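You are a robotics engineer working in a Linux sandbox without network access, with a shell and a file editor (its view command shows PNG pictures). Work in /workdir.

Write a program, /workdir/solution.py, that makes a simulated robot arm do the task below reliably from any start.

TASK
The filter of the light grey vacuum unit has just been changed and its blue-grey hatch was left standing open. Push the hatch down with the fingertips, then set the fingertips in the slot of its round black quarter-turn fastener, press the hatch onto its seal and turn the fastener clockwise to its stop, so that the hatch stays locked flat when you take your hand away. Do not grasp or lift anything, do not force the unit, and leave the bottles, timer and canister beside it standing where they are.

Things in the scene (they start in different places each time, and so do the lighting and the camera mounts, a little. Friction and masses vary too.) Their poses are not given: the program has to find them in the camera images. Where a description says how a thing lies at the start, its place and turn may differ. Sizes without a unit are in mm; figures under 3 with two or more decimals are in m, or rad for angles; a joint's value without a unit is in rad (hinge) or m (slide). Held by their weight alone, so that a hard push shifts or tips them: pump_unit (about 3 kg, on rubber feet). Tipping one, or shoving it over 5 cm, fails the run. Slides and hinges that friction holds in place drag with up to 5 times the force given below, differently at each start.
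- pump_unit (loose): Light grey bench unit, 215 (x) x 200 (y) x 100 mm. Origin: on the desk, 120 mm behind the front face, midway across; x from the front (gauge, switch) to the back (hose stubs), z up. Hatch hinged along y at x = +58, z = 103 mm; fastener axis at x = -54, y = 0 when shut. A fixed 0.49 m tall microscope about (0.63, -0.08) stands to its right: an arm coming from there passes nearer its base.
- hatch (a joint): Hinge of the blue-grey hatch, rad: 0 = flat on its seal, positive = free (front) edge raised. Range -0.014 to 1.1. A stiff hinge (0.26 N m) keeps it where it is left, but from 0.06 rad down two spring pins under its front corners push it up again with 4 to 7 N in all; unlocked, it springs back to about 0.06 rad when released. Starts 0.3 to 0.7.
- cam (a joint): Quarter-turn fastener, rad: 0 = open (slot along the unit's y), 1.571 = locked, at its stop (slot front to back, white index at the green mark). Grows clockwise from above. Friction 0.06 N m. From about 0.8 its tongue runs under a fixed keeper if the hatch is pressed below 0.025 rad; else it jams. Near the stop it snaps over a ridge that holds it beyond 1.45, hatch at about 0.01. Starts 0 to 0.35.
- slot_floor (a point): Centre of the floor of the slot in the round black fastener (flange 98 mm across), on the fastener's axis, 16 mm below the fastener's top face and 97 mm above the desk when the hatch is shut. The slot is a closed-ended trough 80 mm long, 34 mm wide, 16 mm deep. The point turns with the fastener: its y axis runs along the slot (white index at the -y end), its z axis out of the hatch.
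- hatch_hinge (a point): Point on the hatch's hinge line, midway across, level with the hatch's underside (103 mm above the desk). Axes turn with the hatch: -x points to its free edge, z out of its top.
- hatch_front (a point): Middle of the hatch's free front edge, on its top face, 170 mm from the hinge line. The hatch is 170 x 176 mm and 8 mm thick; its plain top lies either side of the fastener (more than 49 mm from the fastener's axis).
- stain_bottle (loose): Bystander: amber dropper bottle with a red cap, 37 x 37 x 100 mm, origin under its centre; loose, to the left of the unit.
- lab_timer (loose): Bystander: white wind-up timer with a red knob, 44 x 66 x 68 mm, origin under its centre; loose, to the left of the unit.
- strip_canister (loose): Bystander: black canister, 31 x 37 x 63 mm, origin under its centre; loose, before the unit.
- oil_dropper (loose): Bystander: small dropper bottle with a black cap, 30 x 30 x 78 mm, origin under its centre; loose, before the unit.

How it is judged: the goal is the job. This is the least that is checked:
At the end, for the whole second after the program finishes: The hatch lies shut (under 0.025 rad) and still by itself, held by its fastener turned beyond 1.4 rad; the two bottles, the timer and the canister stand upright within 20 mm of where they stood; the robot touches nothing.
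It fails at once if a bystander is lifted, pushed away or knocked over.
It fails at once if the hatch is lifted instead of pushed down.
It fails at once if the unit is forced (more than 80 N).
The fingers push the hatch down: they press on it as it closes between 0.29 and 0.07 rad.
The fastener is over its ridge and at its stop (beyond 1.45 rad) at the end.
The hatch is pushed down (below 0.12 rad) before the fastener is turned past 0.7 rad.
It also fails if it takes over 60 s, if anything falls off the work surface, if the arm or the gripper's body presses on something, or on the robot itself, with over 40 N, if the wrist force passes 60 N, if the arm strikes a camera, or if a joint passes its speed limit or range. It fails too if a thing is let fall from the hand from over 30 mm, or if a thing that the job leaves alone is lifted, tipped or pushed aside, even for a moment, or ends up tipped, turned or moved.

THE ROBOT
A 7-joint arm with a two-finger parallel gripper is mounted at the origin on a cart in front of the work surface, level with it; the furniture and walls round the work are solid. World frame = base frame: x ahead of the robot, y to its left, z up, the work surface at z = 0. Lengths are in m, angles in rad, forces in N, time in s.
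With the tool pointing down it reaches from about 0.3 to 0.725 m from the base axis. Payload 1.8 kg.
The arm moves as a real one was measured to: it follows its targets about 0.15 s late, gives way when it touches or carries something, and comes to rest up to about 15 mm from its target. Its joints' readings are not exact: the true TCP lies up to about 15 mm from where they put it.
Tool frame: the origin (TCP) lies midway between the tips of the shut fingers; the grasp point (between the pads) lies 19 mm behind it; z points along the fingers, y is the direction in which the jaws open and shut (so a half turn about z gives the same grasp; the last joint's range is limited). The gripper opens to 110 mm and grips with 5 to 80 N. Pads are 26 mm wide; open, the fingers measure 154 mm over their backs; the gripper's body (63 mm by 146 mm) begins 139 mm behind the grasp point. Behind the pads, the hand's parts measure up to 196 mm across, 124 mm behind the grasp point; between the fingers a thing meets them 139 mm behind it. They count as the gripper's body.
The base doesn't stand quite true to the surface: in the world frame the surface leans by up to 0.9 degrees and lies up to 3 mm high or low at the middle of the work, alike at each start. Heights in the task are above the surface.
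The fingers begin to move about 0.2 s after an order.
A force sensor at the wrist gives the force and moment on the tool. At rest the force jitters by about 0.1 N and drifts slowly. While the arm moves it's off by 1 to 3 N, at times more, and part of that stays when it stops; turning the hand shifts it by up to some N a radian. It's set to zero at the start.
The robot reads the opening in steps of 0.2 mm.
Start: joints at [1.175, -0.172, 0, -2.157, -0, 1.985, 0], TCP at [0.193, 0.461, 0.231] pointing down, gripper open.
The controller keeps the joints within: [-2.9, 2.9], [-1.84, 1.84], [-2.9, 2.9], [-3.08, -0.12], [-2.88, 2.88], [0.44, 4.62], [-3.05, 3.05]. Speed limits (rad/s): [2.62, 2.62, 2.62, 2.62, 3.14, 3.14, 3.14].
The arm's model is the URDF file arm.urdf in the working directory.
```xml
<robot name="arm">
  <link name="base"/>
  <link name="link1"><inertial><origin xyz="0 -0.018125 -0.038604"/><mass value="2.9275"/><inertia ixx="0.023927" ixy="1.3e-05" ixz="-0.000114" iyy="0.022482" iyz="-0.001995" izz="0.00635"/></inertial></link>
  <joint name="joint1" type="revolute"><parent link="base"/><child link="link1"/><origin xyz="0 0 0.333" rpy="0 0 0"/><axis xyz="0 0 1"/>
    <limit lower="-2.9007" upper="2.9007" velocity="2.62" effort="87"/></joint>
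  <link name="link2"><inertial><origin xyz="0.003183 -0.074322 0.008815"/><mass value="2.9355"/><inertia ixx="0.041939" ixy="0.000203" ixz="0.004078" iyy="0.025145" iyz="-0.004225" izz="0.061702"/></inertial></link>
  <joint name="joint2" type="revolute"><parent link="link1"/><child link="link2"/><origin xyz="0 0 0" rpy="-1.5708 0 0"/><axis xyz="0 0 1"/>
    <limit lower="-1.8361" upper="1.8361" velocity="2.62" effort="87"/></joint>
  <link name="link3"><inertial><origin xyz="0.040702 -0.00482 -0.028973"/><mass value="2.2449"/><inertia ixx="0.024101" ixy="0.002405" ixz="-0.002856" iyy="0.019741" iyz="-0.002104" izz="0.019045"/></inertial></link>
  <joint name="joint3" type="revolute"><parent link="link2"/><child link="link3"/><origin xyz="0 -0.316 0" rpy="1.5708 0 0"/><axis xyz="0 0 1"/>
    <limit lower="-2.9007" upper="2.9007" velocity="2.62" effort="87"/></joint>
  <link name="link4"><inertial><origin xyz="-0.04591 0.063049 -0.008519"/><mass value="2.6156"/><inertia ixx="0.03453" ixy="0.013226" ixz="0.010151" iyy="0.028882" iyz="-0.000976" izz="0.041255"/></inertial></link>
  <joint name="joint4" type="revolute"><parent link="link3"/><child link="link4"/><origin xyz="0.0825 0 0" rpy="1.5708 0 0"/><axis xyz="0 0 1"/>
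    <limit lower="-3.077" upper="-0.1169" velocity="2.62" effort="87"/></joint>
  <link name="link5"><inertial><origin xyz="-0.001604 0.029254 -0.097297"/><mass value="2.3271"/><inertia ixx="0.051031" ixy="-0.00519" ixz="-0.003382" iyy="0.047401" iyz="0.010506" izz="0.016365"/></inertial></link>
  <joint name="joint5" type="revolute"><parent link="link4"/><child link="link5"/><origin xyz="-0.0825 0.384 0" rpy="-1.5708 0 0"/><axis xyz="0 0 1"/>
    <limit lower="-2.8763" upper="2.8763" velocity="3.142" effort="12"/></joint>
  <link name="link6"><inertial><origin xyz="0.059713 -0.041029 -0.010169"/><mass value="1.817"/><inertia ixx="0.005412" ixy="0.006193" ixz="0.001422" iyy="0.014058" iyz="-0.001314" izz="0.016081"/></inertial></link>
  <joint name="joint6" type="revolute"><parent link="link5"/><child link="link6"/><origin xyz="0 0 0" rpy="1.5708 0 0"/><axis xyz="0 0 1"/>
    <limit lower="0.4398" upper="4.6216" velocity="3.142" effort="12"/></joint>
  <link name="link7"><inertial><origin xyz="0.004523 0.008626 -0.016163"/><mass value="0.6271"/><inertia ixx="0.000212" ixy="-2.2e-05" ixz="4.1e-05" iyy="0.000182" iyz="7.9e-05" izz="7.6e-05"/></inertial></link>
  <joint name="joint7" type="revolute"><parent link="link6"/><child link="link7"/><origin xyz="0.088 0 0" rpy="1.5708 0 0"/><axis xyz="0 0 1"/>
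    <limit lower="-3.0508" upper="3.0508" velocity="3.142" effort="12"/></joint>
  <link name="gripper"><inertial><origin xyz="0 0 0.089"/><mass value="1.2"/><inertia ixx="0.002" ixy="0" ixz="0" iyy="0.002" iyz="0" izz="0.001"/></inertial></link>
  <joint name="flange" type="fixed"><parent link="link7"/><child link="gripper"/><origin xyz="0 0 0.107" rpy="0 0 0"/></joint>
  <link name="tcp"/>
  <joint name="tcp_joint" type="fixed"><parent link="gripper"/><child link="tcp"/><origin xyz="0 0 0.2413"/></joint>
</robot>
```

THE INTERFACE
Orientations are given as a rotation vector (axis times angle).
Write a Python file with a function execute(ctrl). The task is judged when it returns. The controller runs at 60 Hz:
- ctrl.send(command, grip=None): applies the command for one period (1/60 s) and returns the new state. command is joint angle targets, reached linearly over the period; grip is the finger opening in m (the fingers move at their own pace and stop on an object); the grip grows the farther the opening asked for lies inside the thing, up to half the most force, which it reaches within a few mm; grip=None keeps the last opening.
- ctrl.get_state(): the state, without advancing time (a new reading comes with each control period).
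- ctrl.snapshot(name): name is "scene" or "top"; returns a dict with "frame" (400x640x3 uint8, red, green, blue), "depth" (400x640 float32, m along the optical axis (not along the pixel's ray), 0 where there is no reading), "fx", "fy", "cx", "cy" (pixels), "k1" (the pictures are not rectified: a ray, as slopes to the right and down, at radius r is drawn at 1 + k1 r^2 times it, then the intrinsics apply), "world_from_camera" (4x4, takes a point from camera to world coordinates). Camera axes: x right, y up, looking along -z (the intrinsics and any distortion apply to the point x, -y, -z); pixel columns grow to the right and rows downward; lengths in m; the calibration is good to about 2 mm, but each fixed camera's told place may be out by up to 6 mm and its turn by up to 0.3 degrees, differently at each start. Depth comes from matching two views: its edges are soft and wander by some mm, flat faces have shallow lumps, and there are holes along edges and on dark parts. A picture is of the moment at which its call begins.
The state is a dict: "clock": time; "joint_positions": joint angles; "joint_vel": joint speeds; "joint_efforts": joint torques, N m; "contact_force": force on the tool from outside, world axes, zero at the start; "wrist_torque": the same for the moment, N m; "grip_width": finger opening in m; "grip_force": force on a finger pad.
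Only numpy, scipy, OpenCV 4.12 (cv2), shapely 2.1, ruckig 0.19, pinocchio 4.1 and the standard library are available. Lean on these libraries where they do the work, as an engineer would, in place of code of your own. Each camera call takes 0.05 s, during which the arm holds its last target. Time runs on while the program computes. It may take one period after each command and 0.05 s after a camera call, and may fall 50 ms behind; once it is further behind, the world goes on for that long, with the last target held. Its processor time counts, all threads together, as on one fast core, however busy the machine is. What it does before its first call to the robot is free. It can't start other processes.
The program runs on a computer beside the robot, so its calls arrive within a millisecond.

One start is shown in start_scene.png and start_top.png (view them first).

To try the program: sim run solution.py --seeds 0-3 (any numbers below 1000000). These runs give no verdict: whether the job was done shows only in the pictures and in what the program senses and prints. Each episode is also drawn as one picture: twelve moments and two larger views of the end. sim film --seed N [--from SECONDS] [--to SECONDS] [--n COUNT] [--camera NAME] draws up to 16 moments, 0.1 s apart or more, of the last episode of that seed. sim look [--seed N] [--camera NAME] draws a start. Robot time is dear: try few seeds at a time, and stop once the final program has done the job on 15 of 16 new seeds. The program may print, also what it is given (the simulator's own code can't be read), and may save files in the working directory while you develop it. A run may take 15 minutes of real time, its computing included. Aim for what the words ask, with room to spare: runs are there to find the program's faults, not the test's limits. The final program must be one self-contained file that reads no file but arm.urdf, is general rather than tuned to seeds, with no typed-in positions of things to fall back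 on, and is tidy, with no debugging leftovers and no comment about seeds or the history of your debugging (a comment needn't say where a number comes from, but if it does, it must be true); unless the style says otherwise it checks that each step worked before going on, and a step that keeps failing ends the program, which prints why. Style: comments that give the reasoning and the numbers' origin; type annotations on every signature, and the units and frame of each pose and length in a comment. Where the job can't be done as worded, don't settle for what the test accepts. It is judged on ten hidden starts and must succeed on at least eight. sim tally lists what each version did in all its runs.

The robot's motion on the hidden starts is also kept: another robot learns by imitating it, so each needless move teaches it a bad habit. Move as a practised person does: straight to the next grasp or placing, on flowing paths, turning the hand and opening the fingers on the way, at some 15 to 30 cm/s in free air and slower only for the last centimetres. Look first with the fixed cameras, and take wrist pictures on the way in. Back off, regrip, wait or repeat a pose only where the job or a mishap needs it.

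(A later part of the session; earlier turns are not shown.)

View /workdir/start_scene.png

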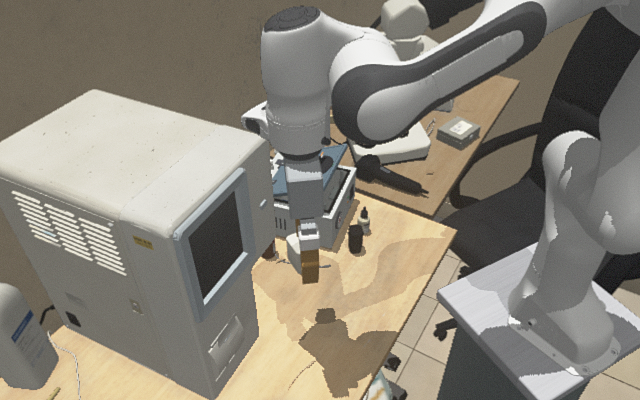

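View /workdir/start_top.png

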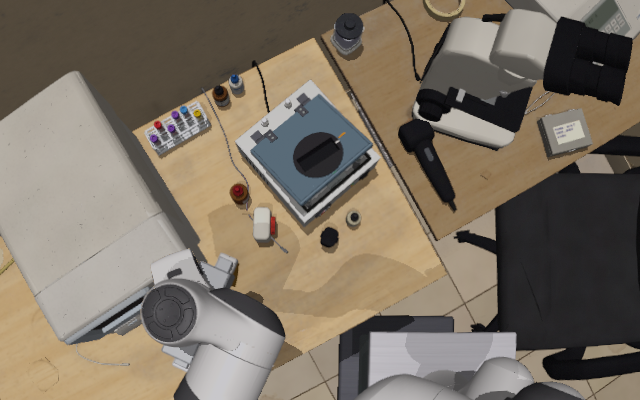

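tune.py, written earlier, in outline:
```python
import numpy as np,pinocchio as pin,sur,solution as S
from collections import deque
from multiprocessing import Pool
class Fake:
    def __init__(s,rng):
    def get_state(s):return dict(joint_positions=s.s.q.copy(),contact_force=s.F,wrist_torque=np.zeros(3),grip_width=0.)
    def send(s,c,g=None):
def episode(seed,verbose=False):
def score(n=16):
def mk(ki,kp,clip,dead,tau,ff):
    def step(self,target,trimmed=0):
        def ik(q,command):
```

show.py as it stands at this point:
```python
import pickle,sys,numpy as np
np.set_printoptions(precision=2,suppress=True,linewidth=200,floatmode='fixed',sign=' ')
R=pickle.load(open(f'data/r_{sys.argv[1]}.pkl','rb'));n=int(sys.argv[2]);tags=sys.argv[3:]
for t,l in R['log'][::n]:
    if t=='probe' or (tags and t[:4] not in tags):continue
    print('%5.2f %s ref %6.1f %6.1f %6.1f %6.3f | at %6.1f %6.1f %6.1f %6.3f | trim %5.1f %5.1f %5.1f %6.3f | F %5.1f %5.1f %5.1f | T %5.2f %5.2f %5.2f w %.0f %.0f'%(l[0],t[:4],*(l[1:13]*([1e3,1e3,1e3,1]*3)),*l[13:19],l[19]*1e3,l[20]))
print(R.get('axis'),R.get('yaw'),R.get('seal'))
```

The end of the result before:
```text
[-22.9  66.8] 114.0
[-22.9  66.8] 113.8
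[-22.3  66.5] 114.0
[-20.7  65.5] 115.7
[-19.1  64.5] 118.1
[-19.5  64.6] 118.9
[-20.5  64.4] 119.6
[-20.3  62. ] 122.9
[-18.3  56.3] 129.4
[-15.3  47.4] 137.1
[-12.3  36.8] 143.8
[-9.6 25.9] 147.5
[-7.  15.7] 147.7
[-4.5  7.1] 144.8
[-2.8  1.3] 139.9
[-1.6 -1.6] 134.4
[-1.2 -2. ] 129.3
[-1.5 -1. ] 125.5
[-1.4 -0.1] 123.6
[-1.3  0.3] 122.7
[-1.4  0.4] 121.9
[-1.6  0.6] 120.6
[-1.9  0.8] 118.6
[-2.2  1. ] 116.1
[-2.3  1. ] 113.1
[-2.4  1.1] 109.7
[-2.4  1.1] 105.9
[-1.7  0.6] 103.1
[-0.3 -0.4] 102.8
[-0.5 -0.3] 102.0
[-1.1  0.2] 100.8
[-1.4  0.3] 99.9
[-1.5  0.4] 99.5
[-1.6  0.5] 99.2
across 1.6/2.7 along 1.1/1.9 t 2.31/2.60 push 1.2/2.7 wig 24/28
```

```bash
cd /workdir; cat > t3.py <<'E'
from tune import *
import shapely
from shapely import affinity as af
an=shapely.Polygon([(.285,.475),(.125,.67),(.41,.85),(.59,.69)])
res=[]
for seed in range(40):
    rng=np.random.default_rng(seed);c=Fake(rng);a=S.Arm(c)
    ax=np.array([rng.uniform(.33,.54),rng.uniform(.22,.33)]);yaw=rng.uniform(.45,1.45);cam=rng.uniform(0,.35)
    h=S.Hatch(*(ax+.112*np.array([np.cos(yaw),np.sin(yaw)])),yaw,rng.choice([.3,.7]))
    c.floor=lambda x:.119
    P=[];st=a.step
    def step(*k):st(*k);P.append(a.pose)
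    a.step=step;S.push_hatch(a,h,yaw-cam);P=np.array(P)
    d=[af.translate(af.rotate(shapely.box(-.032,-.073,.032,.073),p[3],use_radians=True),*p[:2]).distance(an) for p in P]
    F=h.frame(h.angle);L=np.array([F.actInv(p[:3]) for p in P]);k=(L[:,0]>-.2)&(abs(L[:,1])<.11)&(np.linalg.norm(L[:,:2]-S.PUSH_POINT[:2],axis=1)>.02)
    k[np.argmax(np.linalg.norm(L-S.PUSH_POINT,axis=1)<.03):]=0
    v=np.linalg.norm(np.diff(P[:,:3],axis=0),axis=1)*60
    res.append([d[0],min(d),min(d[35:]),(L[k,2]-.008).min() if k.any() else 1,v.max(),np.abs(np.diff(c.C,axis=0)).max()*60])
print(np.min(res,0).round(3),np.max(res,0).round(3))
E
python t3.py; sim run dev.py --seeds 2-5
```

```text
[0.018 0.012 0.012 0.025 0.297 0.65 ] [0.018 0.018 0.043 0.09  0.312 1.233]
seed 2: ran (20.95 s, 0.08 s of it while the program computed)
  peaks (forces smoothed over 0.04 s; joint_speed as a share of its limit): {'wrist_N': 26.28, 'joint_speed': 0.44}
  printed:
    [0.599 0.358 0.687 0.476]
    find_turn t=0.13 0.1598
    look_for_slot t=3.40 [0.5173 0.2895]
     in slot: depth 16.0 off [-1.3 -1. ]
     PROBE across centre 0.9 play 8.2 | along centre -2.6 play 29.7
    set_in_slot t=16.37 0.016
    turn_to_stop t=18.68 1.5994
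    find_turn t=19.65 1.5602
    look_at_lock t=19.65 1.5602
    Locked: the fastener stopped at 1.60 rad and its index shows 1.56 rad.
    2dc78b
seed 3: ran (19.95 s, 0.05 s of it while the program computed)
  peaks (forces smoothed over 0.04 s; joint_speed as a share of its limit): {'wrist_N': 27.4, 'joint_speed': 0.44}
  printed:
    [0.407 0.4   1.357 0.398]
    find_turn t=0.05 0.3554
    look_for_slot t=2.72 [0.3935 0.3016]
     in slot: depth 15.8 off [-1.5  0.2]
     PROBE across centre 0.9 play 8.9 | along centre 0.9 play 26.7
    set_in_slot t=15.43 0.0158
    turn_to_stop t=17.63 1.6076
    find_turn t=18.60 1.5646
    look_at_lock t=18.60 1.5646
    Locked: the fastener stopped at 1.61 rad and its index shows 1.56 rad.
    39d32b
seed 4: ran (22.38 s)
  peaks (forces smoothed over 0.04 s; joint_speed as a share of its limit): {'wrist_N': 25.73, 'joint_speed': 0.44}
  printed:
    [0.556 0.347 0.782 0.628]
    find_turn t=0.05 0.3269
    look_for_slot t=3.55 [0.4954 0.2704]
     in slot: depth 15.6 off [-1.7 -1.2]
     PROBE across centre 0.7 play 9.9 | along centre -1.6 play 34.5
    set_in_slot t=17.92 0.0156
    turn_to_stop t=20.12 1.5996
    find_turn t=21.08 1.5664
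    look_at_lock t=21.08 1.5664
    Locked: the fastener stopped at 1.60 rad and its index shows 1.57 rad.
    fc9c43
seed 5: ran (20.18 s)
  peaks (forces smoothed over 0.04 s; joint_speed as a share of its limit): {'wrist_N': 27.41, 'joint_speed': 0.44}
  printed:
    [0.468 0.348 1.123 0.572]
    find_turn t=0.05 0.0871
    look_for_slot t=3.15 [0.4304 0.2522]
     in slot: depth 15.7 off [-1.7  0.4]
     PROBE across centre 1.2 play 8.3 | along centre -1.7 play 26.4
    set_in_slot t=15.53 0.0157
    turn_to_stop t=17.92 1.6077
    find_turn t=18.88 1.553
    look_at_lock t=18.88 1.553
    Locked: the fastener stopped at 1.61 rad and its index shows 1.55 rad.
    0765c2
seed 2 drawn, picture: /workdir/pics/film_18_2.png
seed 3 drawn, picture: /workdir/pics/film_18_3.png
seed 4 drawn, picture: /workdir/pics/film_18_4.png
seed 5 drawn, picture: /workdir/pics/film_18_5.png
4 run
```

```bash
cd /workdir; python show.py 39d32b 4 | cut -c1-175
```

View /workdir/pics/film_18_3.png

```text
 0.07 push ref  192.8  461.4  229.5  1.175 | at  192.8  461.4  229.5  1.175 | trim   0.0   0.0   0.0  0.000 | F   0.0  -0.1   0.0 | T -0.01 -0.00 -0.00 w 110 0
 0.13 push ref  192.8  461.1  229.6  1.175 | at  192.8  461.4  229.5  1.175 | trim   0.0   0.0   0.0  0.000 | F  -0.0  -0.0  -0.0 | T -0.01  0.01  0.00 w 110 0
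 0.20 push ref  193.1  459.7  230.1  1.175 | at  192.7  461.3  229.5  1.175 | trim   0.0   0.0   0.0  0.000 | F   0.0  -0.1   0.1 | T  0.00 -0.00 -0.00 w 110 0
 0.27 push ref  194.0  456.2  231.2  1.175 | at  192.7  461.1  229.4  1.175 | trim   0.0   0.0   0.0  0.000 | F  -0.1   0.2  -0.2 | T  0.01 -0.00  0.00 w 109 0
 0.33 push ref  195.5  450.3  233.1  1.174 | at  192.7  460.6  229.5  1.175 | trim   0.0   0.0   0.0  0.000 | F  -0.4   0.5  -0.1 | T  0.05  0.05  0.01 w 91 0
 0.40 push ref  198.0  442.0  235.8  1.171 | at  193.5  458.9  230.1  1.175 | trim   0.0   0.0   0.0  0.000 | F  -0.5   0.9  -0.4 | T  0.12  0.05  0.01 w 65 0
 0.47 push ref  201.9  431.4  238.9  1.166 | at  195.1  454.7  231.2  1.174 | trim   0.0   0.0   0.0  0.000 | F  -0.7   0.5  -0.5 | T  0.14  0.08  0.00 w 38 0
 0.53 push ref  207.7  418.7  242.4  1.157 | at  198.0  447.7  233.3  1.172 | trim   0.0   0.0   0.0  0.000 | F  -0.8   0.9  -0.4 | T  0.14  0.08  0.00 w 12 0
 0.60 push ref  216.0  404.5  245.7  1.143 | at  202.3  438.0  236.5  1.167 | trim   0.0   0.0   0.0  0.000 | F  -0.9   1.7  -0.1 | T  0.17  0.08 -0.00 w 3 0
 0.67 push ref  226.8  390.0  248.0  1.125 | at  208.3  425.6  240.5  1.159 | trim   0.0   0.0   0.0  0.000 | F  -0.8   1.5  -0.3 | T  0.16  0.10 -0.00 w 1 0
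 0.73 push ref  239.8  376.6  248.8  1.105 | at  216.5  411.0  244.9  1.147 | trim   0.0   0.0   0.0  0.000 | F  -1.3   1.3  -0.0 | T  0.11  0.12  0.01 w 1 0
 0.80 push ref  254.2  364.9  247.5  1.085 | at  227.0  395.3  248.9  1.131 | trim   0.0   0.0   0.0  0.000 | F  -1.1   0.7  -0.5 | T  0.02  0.09 -0.00 w 1 0
 0.87 push ref  269.4  354.7  244.0  1.064 | at  239.7  379.8  251.6  1.113 | trim   0.0   0.0   0.0  0.000 | F   0.6   1.0   0.5 | T  0.07 -0.02 -0.00 w 1 0
 0.93 push ref  284.6  345.8  238.0  1.045 | at  253.4  364.9  251.9  1.092 | trim   0.0   0.0   0.0  0.000 | F  -0.7  -1.4   1.4 | T -0.16  0.04 -0.01 w 1 0
 1.00 push ref  298.1  337.9  229.6  1.028 | at  268.0  352.6  249.3  1.072 | trim   0.0   0.0   0.0  0.000 | F  -0.1  -0.5   0.9 | T -0.16 -0.00  0.00 w 1 0
 1.07 push ref  308.4  331.0  219.7  1.016 | at  282.9  342.8  243.5  1.053 | trim   0.0   0.0   0.0  0.000 | F   0.5  -0.5   0.6 | T -0.12 -0.06 -0.00 w 1 0
 1.13 push ref  314.8  324.8  209.8  1.009 | at  296.5  334.6  234.8  1.036 | trim   0.0   0.0   0.0  0.000 | F   0.7  -0.3   0.5 | T -0.11 -0.13  0.00 w 1 0
 1.20 push ref  317.8  319.5  201.1  1.004 | at  307.8  327.7  223.9  1.022 | trim   0.0   0.0   0.0  0.000 | F   1.2  -0.8   0.2 | T -0.09 -0.18 -0.01 w 1 0
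 1.27 push ref  318.8  315.2  194.3  1.002 | at  315.5  321.9  211.9  1.013 | trim   0.0   0.0   0.0  0.000 | F   1.5  -0.5   0.0 | T -0.09 -0.21  0.00 w 1 0
 1.33 push ref  318.7  311.9  189.0  1.001 | at  319.7  317.2  200.5  1.006 | trim   0.0   0.0   0.0  0.000 | F   1.4  -0.7  -0.7 | T -0.06 -0.19 -0.01 w 1 0
 1.40 push ref  318.2  308.8  184.6  1.001 | at  320.8  313.5  191.4  1.003 | trim   0.0   0.0   0.0  0.000 | F   1.2  -0.3  -1.6 | T -0.03 -0.16  0.01 w 1 0
 1.47 push ref  317.5  305.8  180.3  1.001 | at  319.9  310.6  185.5  1.002 | trim   0.0   0.0   0.0  0.000 | F   0.6  -0.3  -1.0 | T -0.02 -0.10  0.00 w 1 0
 1.53 push ref  316.9  302.9  175.8  1.001 | at  318.6  308.3  181.7  1.001 | trim   0.0   0.0   0.0  0.000 | F   0.0  -0.3  -0.5 | T  0.02 -0.04 -0.01 w 1 0
 1.60 push ref  316.3  300.2  171.3  1.001 | at  317.3  305.9  178.9  1.001 | trim   0.0   0.0   0.0  0.000 | F  -0.3  -0.1   0.5 | T  0.03 -0.02  0.01 w 1 0
 1.67 push ref  315.8  297.6  166.6  1.001 | at  316.3  303.1  176.0  1.001 | trim   0.0   0.0   0.0  0.000 | F  -0.3   0.1   0.3 | T  0.00 -0.02  0.01 w 1 0
 1.73 push ref  315.3  295.3  161.8  1.001 | at  315.4  300.0  172.4  1.001 | trim   0.0   0.0   0.0  0.000 | F   0.5  -0.4   0.7 | T -0.01 -0.02  0.01 w 1 0
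 1.80 push ref  314.8  293.1  157.0  1.001 | at  314.7  296.9  168.1  1.001 | trim   0.0   0.0   0.0  0.000 | F   0.1  -0.4   0.1 | T -0.03 -0.02  0.00 w 1 0
 1.87 push ref  314.3  291.1  152.0  1.001 | at  314.1  294.2  163.3  1.001 | trim   0.0   0.0   0.0  0.000 | F   0.1  -0.5   0.2 | T -0.02 -0.00  0.00 w 1 0
 1.93 push ref  314.0  289.3  147.0  1.001 | at  314.0  292.6  158.8  1.001 | trim   0.0   0.0   0.0  0.000 | F  -0.2  -0.0   1.7 | T  0.18  0.14 -0.02 w 1 1
 2.00 push ref  313.6  287.7  141.9  1.001 | at  313.6  291.3  154.6  1.001 | trim   0.0   0.0   0.0  0.000 | F  -0.5   0.9   2.0 | T  0.28  0.11 -0.02 w 1 1
 2.07 push ref  313.3  286.3  136.8  1.001 | at  313.4  290.1  150.2  1.001 | trim   0.0   0.0   0.0  0.000 | F  -0.8   0.9   2.1 | T  0.30  0.11 -0.02 w 1 1
 2.13 push ref  313.0  285.1  131.6  1.001 | at  313.1  288.9  145.4  1.001 | trim   0.0   0.0   0.0  0.000 | F  -0.5   0.8   2.0 | T  0.35  0.12 -0.02 w 1 1
 2.20 push ref  312.8  284.1  126.3  1.001 | at  312.9  287.6  140.3  1.001 | trim   0.0   0.0   0.0  0.000 | F  -0.3   1.4   1.6 | T  0.38  0.11 -0.02 w 1 1
 2.27 push ref  312.6  283.3  121.1  1.001 | at  312.8  286.4  134.9  1.001 | trim   0.0   0.0   0.0  0.000 | F   0.3   0.9   1.7 | T  0.28  0.04 -0.02 w 1 1
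 2.33 push ref  312.5  282.7  115.8  1.001 | at  312.6  285.2  129.6  1.001 | trim   0.0   0.0   0.0  0.000 | F   0.2   1.1   1.6 | T  0.31  0.04 -0.01 w 1 1
 2.40 push ref  312.4  282.3  110.4  1.001 | at  312.7  284.5  124.5  1.001 | trim   0.0   0.0   0.0  0.000 | F  -1.4   0.8   6.7 | T  0.38  0.59 -0.02 w 1 3
 2.47 push ref  312.4  282.3  110.4  1.001 | at  312.5  284.3  120.9  1.002 | trim   4.0   0.0   0.0  0.000 | F  -1.3   0.2   7.5 | T  0.03  0.48 -0.02 w 1 4
 2.53 push ref  312.4  282.3  110.4  1.001 | at  312.4  284.0  118.0  1.002 | trim   7.8   0.0   0.0  0.000 | F  -1.0   0.6   8.8 | T  0.26  0.37 -0.01 w 1 4
 2.60 push ref  312.4  282.3  110.4  1.001 | at  312.3  283.8  115.4  1.002 | trim  11.3   0.0   0.0  0.000 | F  -0.4   1.3   9.2 | T  0.43  0.17 -0.02 w 1 5
 2.67 push ref  312.4  282.3  110.4  1.001 | at  312.3  283.8  113.4  1.002 | trim  13.7   0.0   0.0  0.000 | F  -2.2  -0.2  22.2 | T -0.22  1.00 -0.00 w 1 12
 2.78 set_ ref  312.4  282.3  110.6  1.001 | at  312.3  283.9  113.4  1.002 | trim   5.1   0.0   0.0  0.000 | F  -2.8  -1.0  21.5 | T -0.35  1.10  0.01 w 1 11
 2.85 set_ ref  312.5  282.3  111.6  1.001 | at  312.4  284.0  113.7  1.002 | trim   0.0   0.0   0.0  0.000 | F  -2.8  -1.2  17.9 | T -0.40  1.12  0.01 w 1 9
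 2.92 set_ ref  312.8  282.4  114.7  1.001 | at  312.8  284.3  114.8  1.002 | trim   0.0   0.0   0.0  0.000 | F  -2.6  -1.0   6.9 | T -0.41  0.93  0.00 w 1 3
 2.98 set_ ref  314.7  282.8  120.0  1.001 | at  312.6  284.1  115.6  1.002 | trim   0.0   0.0   0.0  0.000 | F  -0.7   0.7   1.9 | T  0.28  0.24 -0.01 w 1 1
 3.05 set_ ref  319.6  284.0  126.5  1.001 | at  312.8  284.0  116.9  1.002 | trim   0.0   0.0   0.0  0.000 | F  -1.1   0.3   0.8 | T  0.16  0.28 -0.01 w 1 1
 3.12 set_ ref  327.5  285.9  132.2  1.001 | at  313.8  284.0  119.7  1.002 | trim   0.0   0.0   0.0  0.000 | F  -1.9  -0.2  -0.5 | T -0.05  0.28  0.01 w 1 0
 3.18 set_ ref  337.0  288.2  136.3  1.001 | at  317.4  284.5  124.6  1.002 | trim   0.0   0.0   0.0  0.000 | F  -1.5  -0.1  -1.4 | T -0.06  0.20 -0.00 w 5 0
 3.25 set_ ref  347.1  290.6  138.8  1.001 | at  324.4  285.8  131.4  1.001 | trim   0.0   0.0   0.0  0.000 | F  -0.7  -0.5  -0.7 | T -0.06  0.12  0.02 w 26 0
 3.32 set_ ref  357.4  293.0  140.2  1.001 | at  333.6  287.5  138.5  1.000 | trim   0.0   0.0   0.0  0.000 | F  -0.0  -0.8   0.7 | T -0.06  0.08 -0.00 w 37 0
 3.38 set_ ref  367.7  295.5  140.5  1.001 | at  344.0  289.2  144.0  1.000 | trim   0.0   0.0   0.0  0.000 | F  -0.7  -0.7   0.8 | T -0.07  0.05  0.00 w 39 0
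 3.45 set_ ref  377.3  297.8  139.8  1.001 | at  354.5  291.0  147.0  0.999 | trim   0.0   0.0   0.0  0.000 | F  -0.7  -0.2   0.8 | T -0.08  0.03 -0.00 w 40 0
 3.52 set_ ref  385.1  299.6  138.1  1.001 | at  364.8  293.0  147.5  0.999 | trim   0.0   0.0   0.0  0.000 | F  -0.3  -0.0   0.9 | T -0.09  0.01 -0.00 w 40 0
 3.58 set_ ref  390.2  300.8  135.8  1.001 | at  374.5  295.2  145.7  0.999 | trim   0.0   0.0   0.0  0.000 | F  -0.2  -0.0   0.6 | T -0.05 -0.04  0.00 w 40 0
 3.65 set_ ref  392.8  301.4  133.4  1.001 | at  382.7  296.9  142.4  0.999 | trim   0.0   0.0   0.0  0.000 | F   0.9  -0.3   0.5 | T -0.04 -0.08  0.00 w 40 0
 3.72 set_ ref  393.5  301.6  131.1  1.001 | at  389.0  298.5  138.1  0.999 | trim   0.0   0.0   0.0  0.000 | F   1.1  -0.1   0.2 | T -0.02 -0.11 -0.00 w 40 0
 3.78 set_ ref  393.5  301.6  128.8  1.001 | at  392.9  299.7  133.6  1.000 | trim   0.0   0.0   0.0  0.000 | F   1.3   0.1   0.1 | T -0.00 -0.13  0.01 w 40 0
 3.85 set_ ref  393.5  301.6  126.4  1.001 | at  394.5  300.4  129.2  1.000 | trim   0.0   0.0   0.0  0.000 | F   0.8   0.3  -0.2 | T  0.03 -0.15  0.00 w 40 0
 3.92 set_ ref  393.5  301.6  124.1  1.001 | at  394.2  300.6  125.7  1.001 | trim   0.0   0.0   0.0  0.000 | F   0.4   0.2  -0.5 | T -0.03 -0.02  0.00 w 40 0
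 3.98 set_ ref  393.5  301.6  121.8  1.001 | at  393.8  300.8  124.0  1.002 | trim   0.0   0.0   0.0  0.000 | F   0.1  -0.1  -0.3 | T -0.01 -0.01 -0.01 w 40 0
 4.05 set_ ref  393.5  301.6  119.4  1.001 | at  393.6  301.0  123.0  1.002 | trim   0.0   0.0   0.0  0.000 | F  -0.0   0.0   0.1 | T  0.00 -0.02  0.01 w 40 0
 4.12 set_ ref  393.5  301.6  117.1  1.001 | at  393.5  301.0  122.0  1.002 | trim   0.0   0.0   0.0  0.000 | F   0.1  -0.1   0.3 | T -0.01 -0.04  0.00 w 40 0
 4.18 set_ ref  393.5  301.6  114.8  1.001 | at  393.2  300.8  120.4  1.002 | trim   0.0   0.0   0.0  0.000 | F   0.1   0.1  -0.1 | T -0.02 -0.01  0.01 w 40 0
 4.25 set_ ref  393.5  301.6  111.8  1.001 | at  393.0  300.6  118.3  1.002 | trim   0.0   0.0   0.0  0.000 | F   0.0  -0.1   0.0 | T -0.02 -0.01 -0.00 w 40 0
 4.32 set_ ref  393.5  301.6  108.3  1.001 | at  392.7  300.4  115.9  1.002 | trim   0.0   0.0   0.0  0.000 | F   0.1  -0.2   0.1 | T -0.02 -0.01  0.01 w 40 0
 4.38 set_ ref  393.5  301.6  104.8  1.001 | at  392.7  300.3  113.0  1.002 | trim   0.0   0.0   0.0  0.000 | F  -0.2  -0.3   0.1 | T -0.03 -0.01  0.00 w 40 0
 4.45 set_ ref  393.5  301.6  101.3  1.001 | at  392.6  300.3  109.7  1.002 | trim   0.0   0.0   0.0  0.000 | F  -0.2  -0.1   0.4 | T -0.03 -0.03  0.00 w 40 0
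 4.52 set_ ref  393.5  301.6   98.7  1.001 | at  392.9  300.5  106.8  1.002 | trim   1.2   0.0   0.0  0.000 | F  -1.9  -1.0   7.7 | T -0.53  0.57 -0.03 w 40 4
 4.58 set_ ref  393.5  301.6   98.7  1.001 | at  392.8  300.4  106.2  1.002 | trim   6.0   0.0   0.0  0.000 | F  -1.9  -1.2   9.0 | T -0.53  0.63 -0.02 w 40 4
 4.65 set_ ref  393.5  301.6   98.7  1.001 | at  392.6  300.3  105.7  1.002 | trim  10.4   0.0   0.0  0.000 | F  -1.0  -0.4  10.1 | T -0.27  0.32 -0.03 w 40 5
 4.72 set_ ref  393.5  301.6   98.7  1.001 | at  392.5  300.2  103.9  1.002 | trim  14.5   0.0   0.0  0.000 | F  -0.3   0.4  11.3 | T -0.02  0.07 -0.04 w 40 5
 4.78 set_ ref  393.5  301.6   98.7  1.001 | at  392.4  300.3  100.8  1.003 | trim  18.2   0.0   0.0  0.000 | F   0.1   0.4  13.2 | T  0.23 -0.02 -0.02 w 40 7
15.45 turn ref  393.5  301.6   98.7  1.001 | at  391.5  302.6   99.5  1.005 | trim  19.4   0.0   0.0  0.000 | F  -4.1  -1.4  31.3 | T -0.62  1.65 -0.01 w 40 17
15.52 turn ref  393.5  301.6   98.7  1.000 | at  391.5  302.6   99.7  1.005 | trim  19.4   0.0   0.0  0.000 | F  -3.9  -1.4  26.6 | T -0.52  1.46 -0.02 w 40 13
15.58 turn ref  393.5  301.6   98.7  0.990 | at  391.4  302.6   99.7  1.005 | trim  19.4   0.0   0.0  0.000 | F  -3.6  -1.0  27.0 | T -0.43  1.37 -0.01 w 40 14
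15.65 turn ref  393.5  301.6   98.7  0.966 | at  391.4  302.5   99.7  1.004 | trim  19.4   0.0   0.0  0.000 | F  -3.4  -1.0  27.1 | T -0.42  1.37 -0.01 w 40 14
15.72 turn ref  393.5  301.6   98.7  0.925 | at  391.4  302.6   99.7  0.997 | trim  19.4   0.0   0.0  0.000 | F  -3.3  -1.0  26.9 | T -0.37  1.34  0.07 w 40 14
15.78 turn ref  393.5  301.6   98.7  0.865 | at  391.4  302.6   99.7  0.982 | trim  19.4   0.0   0.0  0.000 | F  -2.8  -0.3  26.5 | T -0.16  1.17  0.18 w 40 13
15.85 turn ref  393.5  301.6   98.7  0.789 | at  391.4  302.6   99.7  0.953 | trim  19.4   0.0   0.0  0.000 | F  -2.8  -0.1  26.0 | T -0.11  1.03  0.20 w 40 13
15.92 turn ref  393.5  301.6   98.7  0.701 | at  391.4  302.6   99.7  0.908 | trim  19.4   0.0   0.0  0.000 | F  -2.3   0.1  25.9 | T  0.01  0.90  0.19 w 40 13
15.98 turn ref  393.5  301.6   98.7  0.608 | at  391.3  302.7   99.7  0.846 | trim  19.4   0.0   0.0  0.000 | F  -1.1  -0.2  25.6 | T  0.17  0.68  0.20 w 40 13
16.05 turn ref  393.5  301.6   98.7  0.514 | at  391.4  302.9   99.7  0.771 | trim  19.4   0.0   0.0  0.000 | F  -1.8   0.5  24.8 | T  0.23  0.62  0.20 w 40 13
16.12 turn ref  393.5  301.6   98.7  0.421 | at  391.4  303.0   99.8  0.687 | trim  19.4   0.0   0.0  0.000 | F  -1.7   0.9  24.3 | T  0.29  0.58  0.19 w 40 12
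16.18 turn ref  393.5  301.6   98.7  0.328 | at  391.5  303.2   99.8  0.599 | trim  19.4   0.0   0.0  0.000 | F  -0.8   0.3  24.2 | T  0.34  0.54  0.20 w 40 12
16.25 turn ref  393.5  301.6   98.7  0.234 | at  391.6  303.4   99.9  0.508 | trim  19.4   0.0   0.0  0.000 | F  -0.7   0.8  24.3 | T  0.41  0.48  0.19 w 40 12
16.32 turn ref  393.5  301.6   98.7  0.141 | at  391.7  303.5   99.9  0.416 | trim  19.4   0.0   0.0  0.000 | F  -0.7   0.7  23.3 | T  0.49  0.44  0.19 w 40 12
16.38 turn ref  393.5  301.6   98.7  0.048 | at  391.8  303.6  100.0  0.324 | trim  19.4   0.0   0.0  0.000 | F  -0.8   1.0  23.0 | T  0.53  0.41  0.18 w 40 11
16.45 turn ref  393.5  301.6   98.7 -0.045 | at  392.0  303.8  100.0  0.231 | trim  19.4   0.0   0.0  0.000 | F  -0.7   1.2  22.6 | T  0.56  0.38  0.19 w 40 11
16.52 turn ref  393.5  301.6   98.7 -0.132 | at  392.1  303.9  100.0  0.138 | trim  19.4   0.0   0.0  0.000 | F  -1.0   0.7  22.6 | T  0.58  0.34  0.19 w 40 11
16.58 turn ref  393.5  301.6   98.7 -0.206 | at  392.2  304.0  100.0  0.045 | trim  19.4   0.0   0.0  0.000 | F  -0.7   1.2  22.9 | T  0.60  0.28  0.19 w 40 11
16.65 turn ref  393.5  301.6   98.7 -0.263 | at  392.4  304.1  100.0 -0.043 | trim  19.4   0.0   0.0  0.000 | F  -0.7   0.7  23.0 | T  0.56  0.21  0.18 w 40 11
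16.72 turn ref  393.5  301.6   98.7 -0.302 | at  392.5  304.2  100.0 -0.122 | trim  19.4   0.0   0.0  0.000 | F   0.0   0.1  23.0 | T  0.47  0.11  0.19 w 40 11
16.78 turn ref  393.5  301.6   98.7 -0.327 | at  392.6  304.3  100.0 -0.188 | trim  19.4   0.0   0.0  0.000 | F   0.3   0.5  22.5 | T  0.43  0.03  0.19 w 40 11
16.85 turn ref  393.5  301.6   98.7 -0.344 | at  392.7  304.4  100.0 -0.240 | trim  19.4   0.0   0.0  0.000 | F   0.3   0.3  22.3 | T  0.35 -0.03  0.18 w 40 11
16.92 turn ref  393.5  301.6   98.7 -0.361 | at  392.8  304.4  100.0 -0.277 | trim  19.4   0.0   0.0  0.000 | F  -1.6   0.9  23.2 | T  0.49  0.53  0.22 w 40 12
16.98 turn ref  393.5  301.6   98.7 -0.378 | at  392.7  304.4  100.0 -0.304 | trim  19.4   0.0   0.0  0.000 | F  -2.5   0.3  23.9 | T  0.43  0.87  0.25 w 40 12
17.05 turn ref  393.5  301.6   98.7 -0.394 | at  392.5  304.5   99.9 -0.326 | trim  19.4   0.0   0.0  0.000 | F  -3.0   0.4  24.9 | T  0.38  1.08  0.26 w 40 12
17.12 turn ref  393.5  301.6   98.7 -0.411 | at  392.5  304.6   99.9 -0.344 | trim  19.4   0.0   0.0  0.000 | F  -1.9  -0.5  24.7 | T  0.15  0.76  0.35 w 40 13
17.18 turn ref  393.5  301.6   98.7 -0.428 | at  392.5  304.6   99.9 -0.360 | trim  19.4   0.0   0.0  0.000 | F   0.0  -1.3  24.1 | T -0.20  0.11  0.45 w 40 15
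17.25 turn ref  393.5  301.6   98.7 -0.444 | at  392.6  304.4   99.9 -0.375 | trim  19.4   0.0   0.0  0.000 | F   1.1  -1.5  23.4 | T -0.12 -0.31  0.48 w 40 15
17.32 turn ref  393.5  301.6   98.7 -0.461 | at  392.9  304.2   99.9 -0.391 | trim  19.4   0.0   0.0  0.000 | F   1.4  -1.5  23.1 | T -0.10 -0.36  0.51 w 40 15
17.38 turn ref  393.5  301.6   98.7 -0.478 | at  393.2  304.1  100.0 -0.407 | trim  19.4   0.0   0.0  0.000 | F   1.4  -1.5  22.8 | T -0.09 -0.41  0.53 w 40 16
17.45 turn ref  393.5  301.6   98.7 -0.494 | at  393.3  304.0  100.0 -0.422 | trim  19.4   0.0   0.0  0.000 | F   1.6  -1.6  22.5 | T -0.15 -0.51  0.67 w 40 18
17.52 turn ref  393.5  301.6   98.7 -0.507 | at  393.3  304.0  100.0 -0.434 | trim  19.4   0.0   0.0  0.000 | F   1.7  -1.6  22.4 | T -0.24 -0.54  0.89 w 40 21
17.58 turn ref  393.5  301.6   98.7 -0.441 | at  393.3  304.0  100.0 -0.444 | trim   8.3   0.0   0.0  0.000 | F   1.6  -1.7  22.6 | T -0.23 -0.56  1.07 w 40 24
17.65 with ref  393.5  301.6   98.7 -0.391 | at  393.7  304.2  100.3 -0.442 | trim   0.0   0.0   0.0  0.000 | F  -0.4  -2.7  18.7 | T -0.57  0.18  0.89 w 40 22
17.72 with ref  393.5  301.6   99.0 -0.391 | at  394.1  304.5  101.2 -0.420 | trim   0.0   0.0   0.0  0.000 | F  -1.3  -2.2   8.8 | T -0.48  0.45  0.34 w 40 11
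17.78 with ref  393.5  301.6  100.7 -0.391 | at  394.2  304.6  101.6 -0.401 | trim   0.0   0.0   0.0  0.000 | F  -1.7  -1.3   6.1 | T -0.25  0.59  0.09 w 40 5
17.85 with ref  393.5  301.6  104.7 -0.391 | at  394.1  304.5  101.7 -0.394 | trim   0.0   0.0   0.0  0.000 | F  -0.7  -0.3   5.0 | T  0.02  0.14  0.05 w 40 4
17.92 with ref  393.5  301.6  111.3 -0.391 | at  394.0  304.4  102.7 -0.391 | trim   0.0   0.0   0.0  0.000 | F   0.2  -0.4   2.0 | T  0.03 -0.15  0.02 w 40 2
17.98 with ref  393.5  301.6  120.5 -0.391 | at  394.0  304.4  105.2 -0.390 | trim   0.0   0.0   0.0  0.000 | F   1.0  -0.8  -0.9 | T -0.03 -0.38  0.03 w 40 1
18.05 with ref  393.5  301.6  131.4 -0.391 | at  394.0  304.4  109.2 -0.390 | trim   0.0   0.0   0.0  0.000 | F   0.1  -0.6  -1.4 | T -0.00 -0.13 -0.00 w 40 0
18.12 with ref  393.5  301.6  143.0 -0.391 | at  394.0  304.4  115.6 -0.390 | trim   0.0   0.0   0.0  0.000 | F  -0.3  -0.7  -1.7 | T  0.02 -0.06 -0.01 w 40 0
18.18 with ref  393.5  301.6  154.2 -0.391 | at  394.3  304.7  125.2 -0.390 | trim   0.0   0.0   0.0  0.000 | F   0.6  -0.9  -1.4 | T  0.03 -0.07  0.01 w 40 0
18.25 with ref  393.5  301.6  163.9 -0.391 | at  394.8  305.1  137.5 -0.390 | trim   0.0   0.0   0.0  0.000 | F   0.9   0.2  -0.9 | T  0.05 -0.08  0.00 w 40 0
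18.32 with ref  393.5  301.6  171.3 -0.391 | at  394.9  305.3  150.9 -0.390 | trim   0.0   0.0   0.0  0.000 | F   0.7   0.4   0.9 | T  0.05 -0.09 -0.01 w 40 0
18.38 with ref  393.5  301.6  175.9 -0.391 | at  394.6  305.1  163.4 -0.390 | trim   0.0   0.0   0.0  0.000 | F  -0.1  -0.3   1.1 | T  0.03 -0.08 -0.00 w 40 0
18.45 with ref  393.5  301.6  178.1 -0.391 | at  393.8  304.5  173.5 -0.390 | trim   0.0   0.0   0.0  0.000 | F   0.0   0.1   1.5 | T  0.02 -0.06  0.00 w 40 0
18.52 with ref  393.5  301.6  178.7 -0.391 | at  392.9  303.8  180.0 -0.390 | trim   0.0   0.0   0.0  0.000 | F   0.5  -0.7   1.8 | T  0.01 -0.05 -0.01 w 40 0
[ 0.39  0.30] 1.0011430363908436 0.11336788360808664
```

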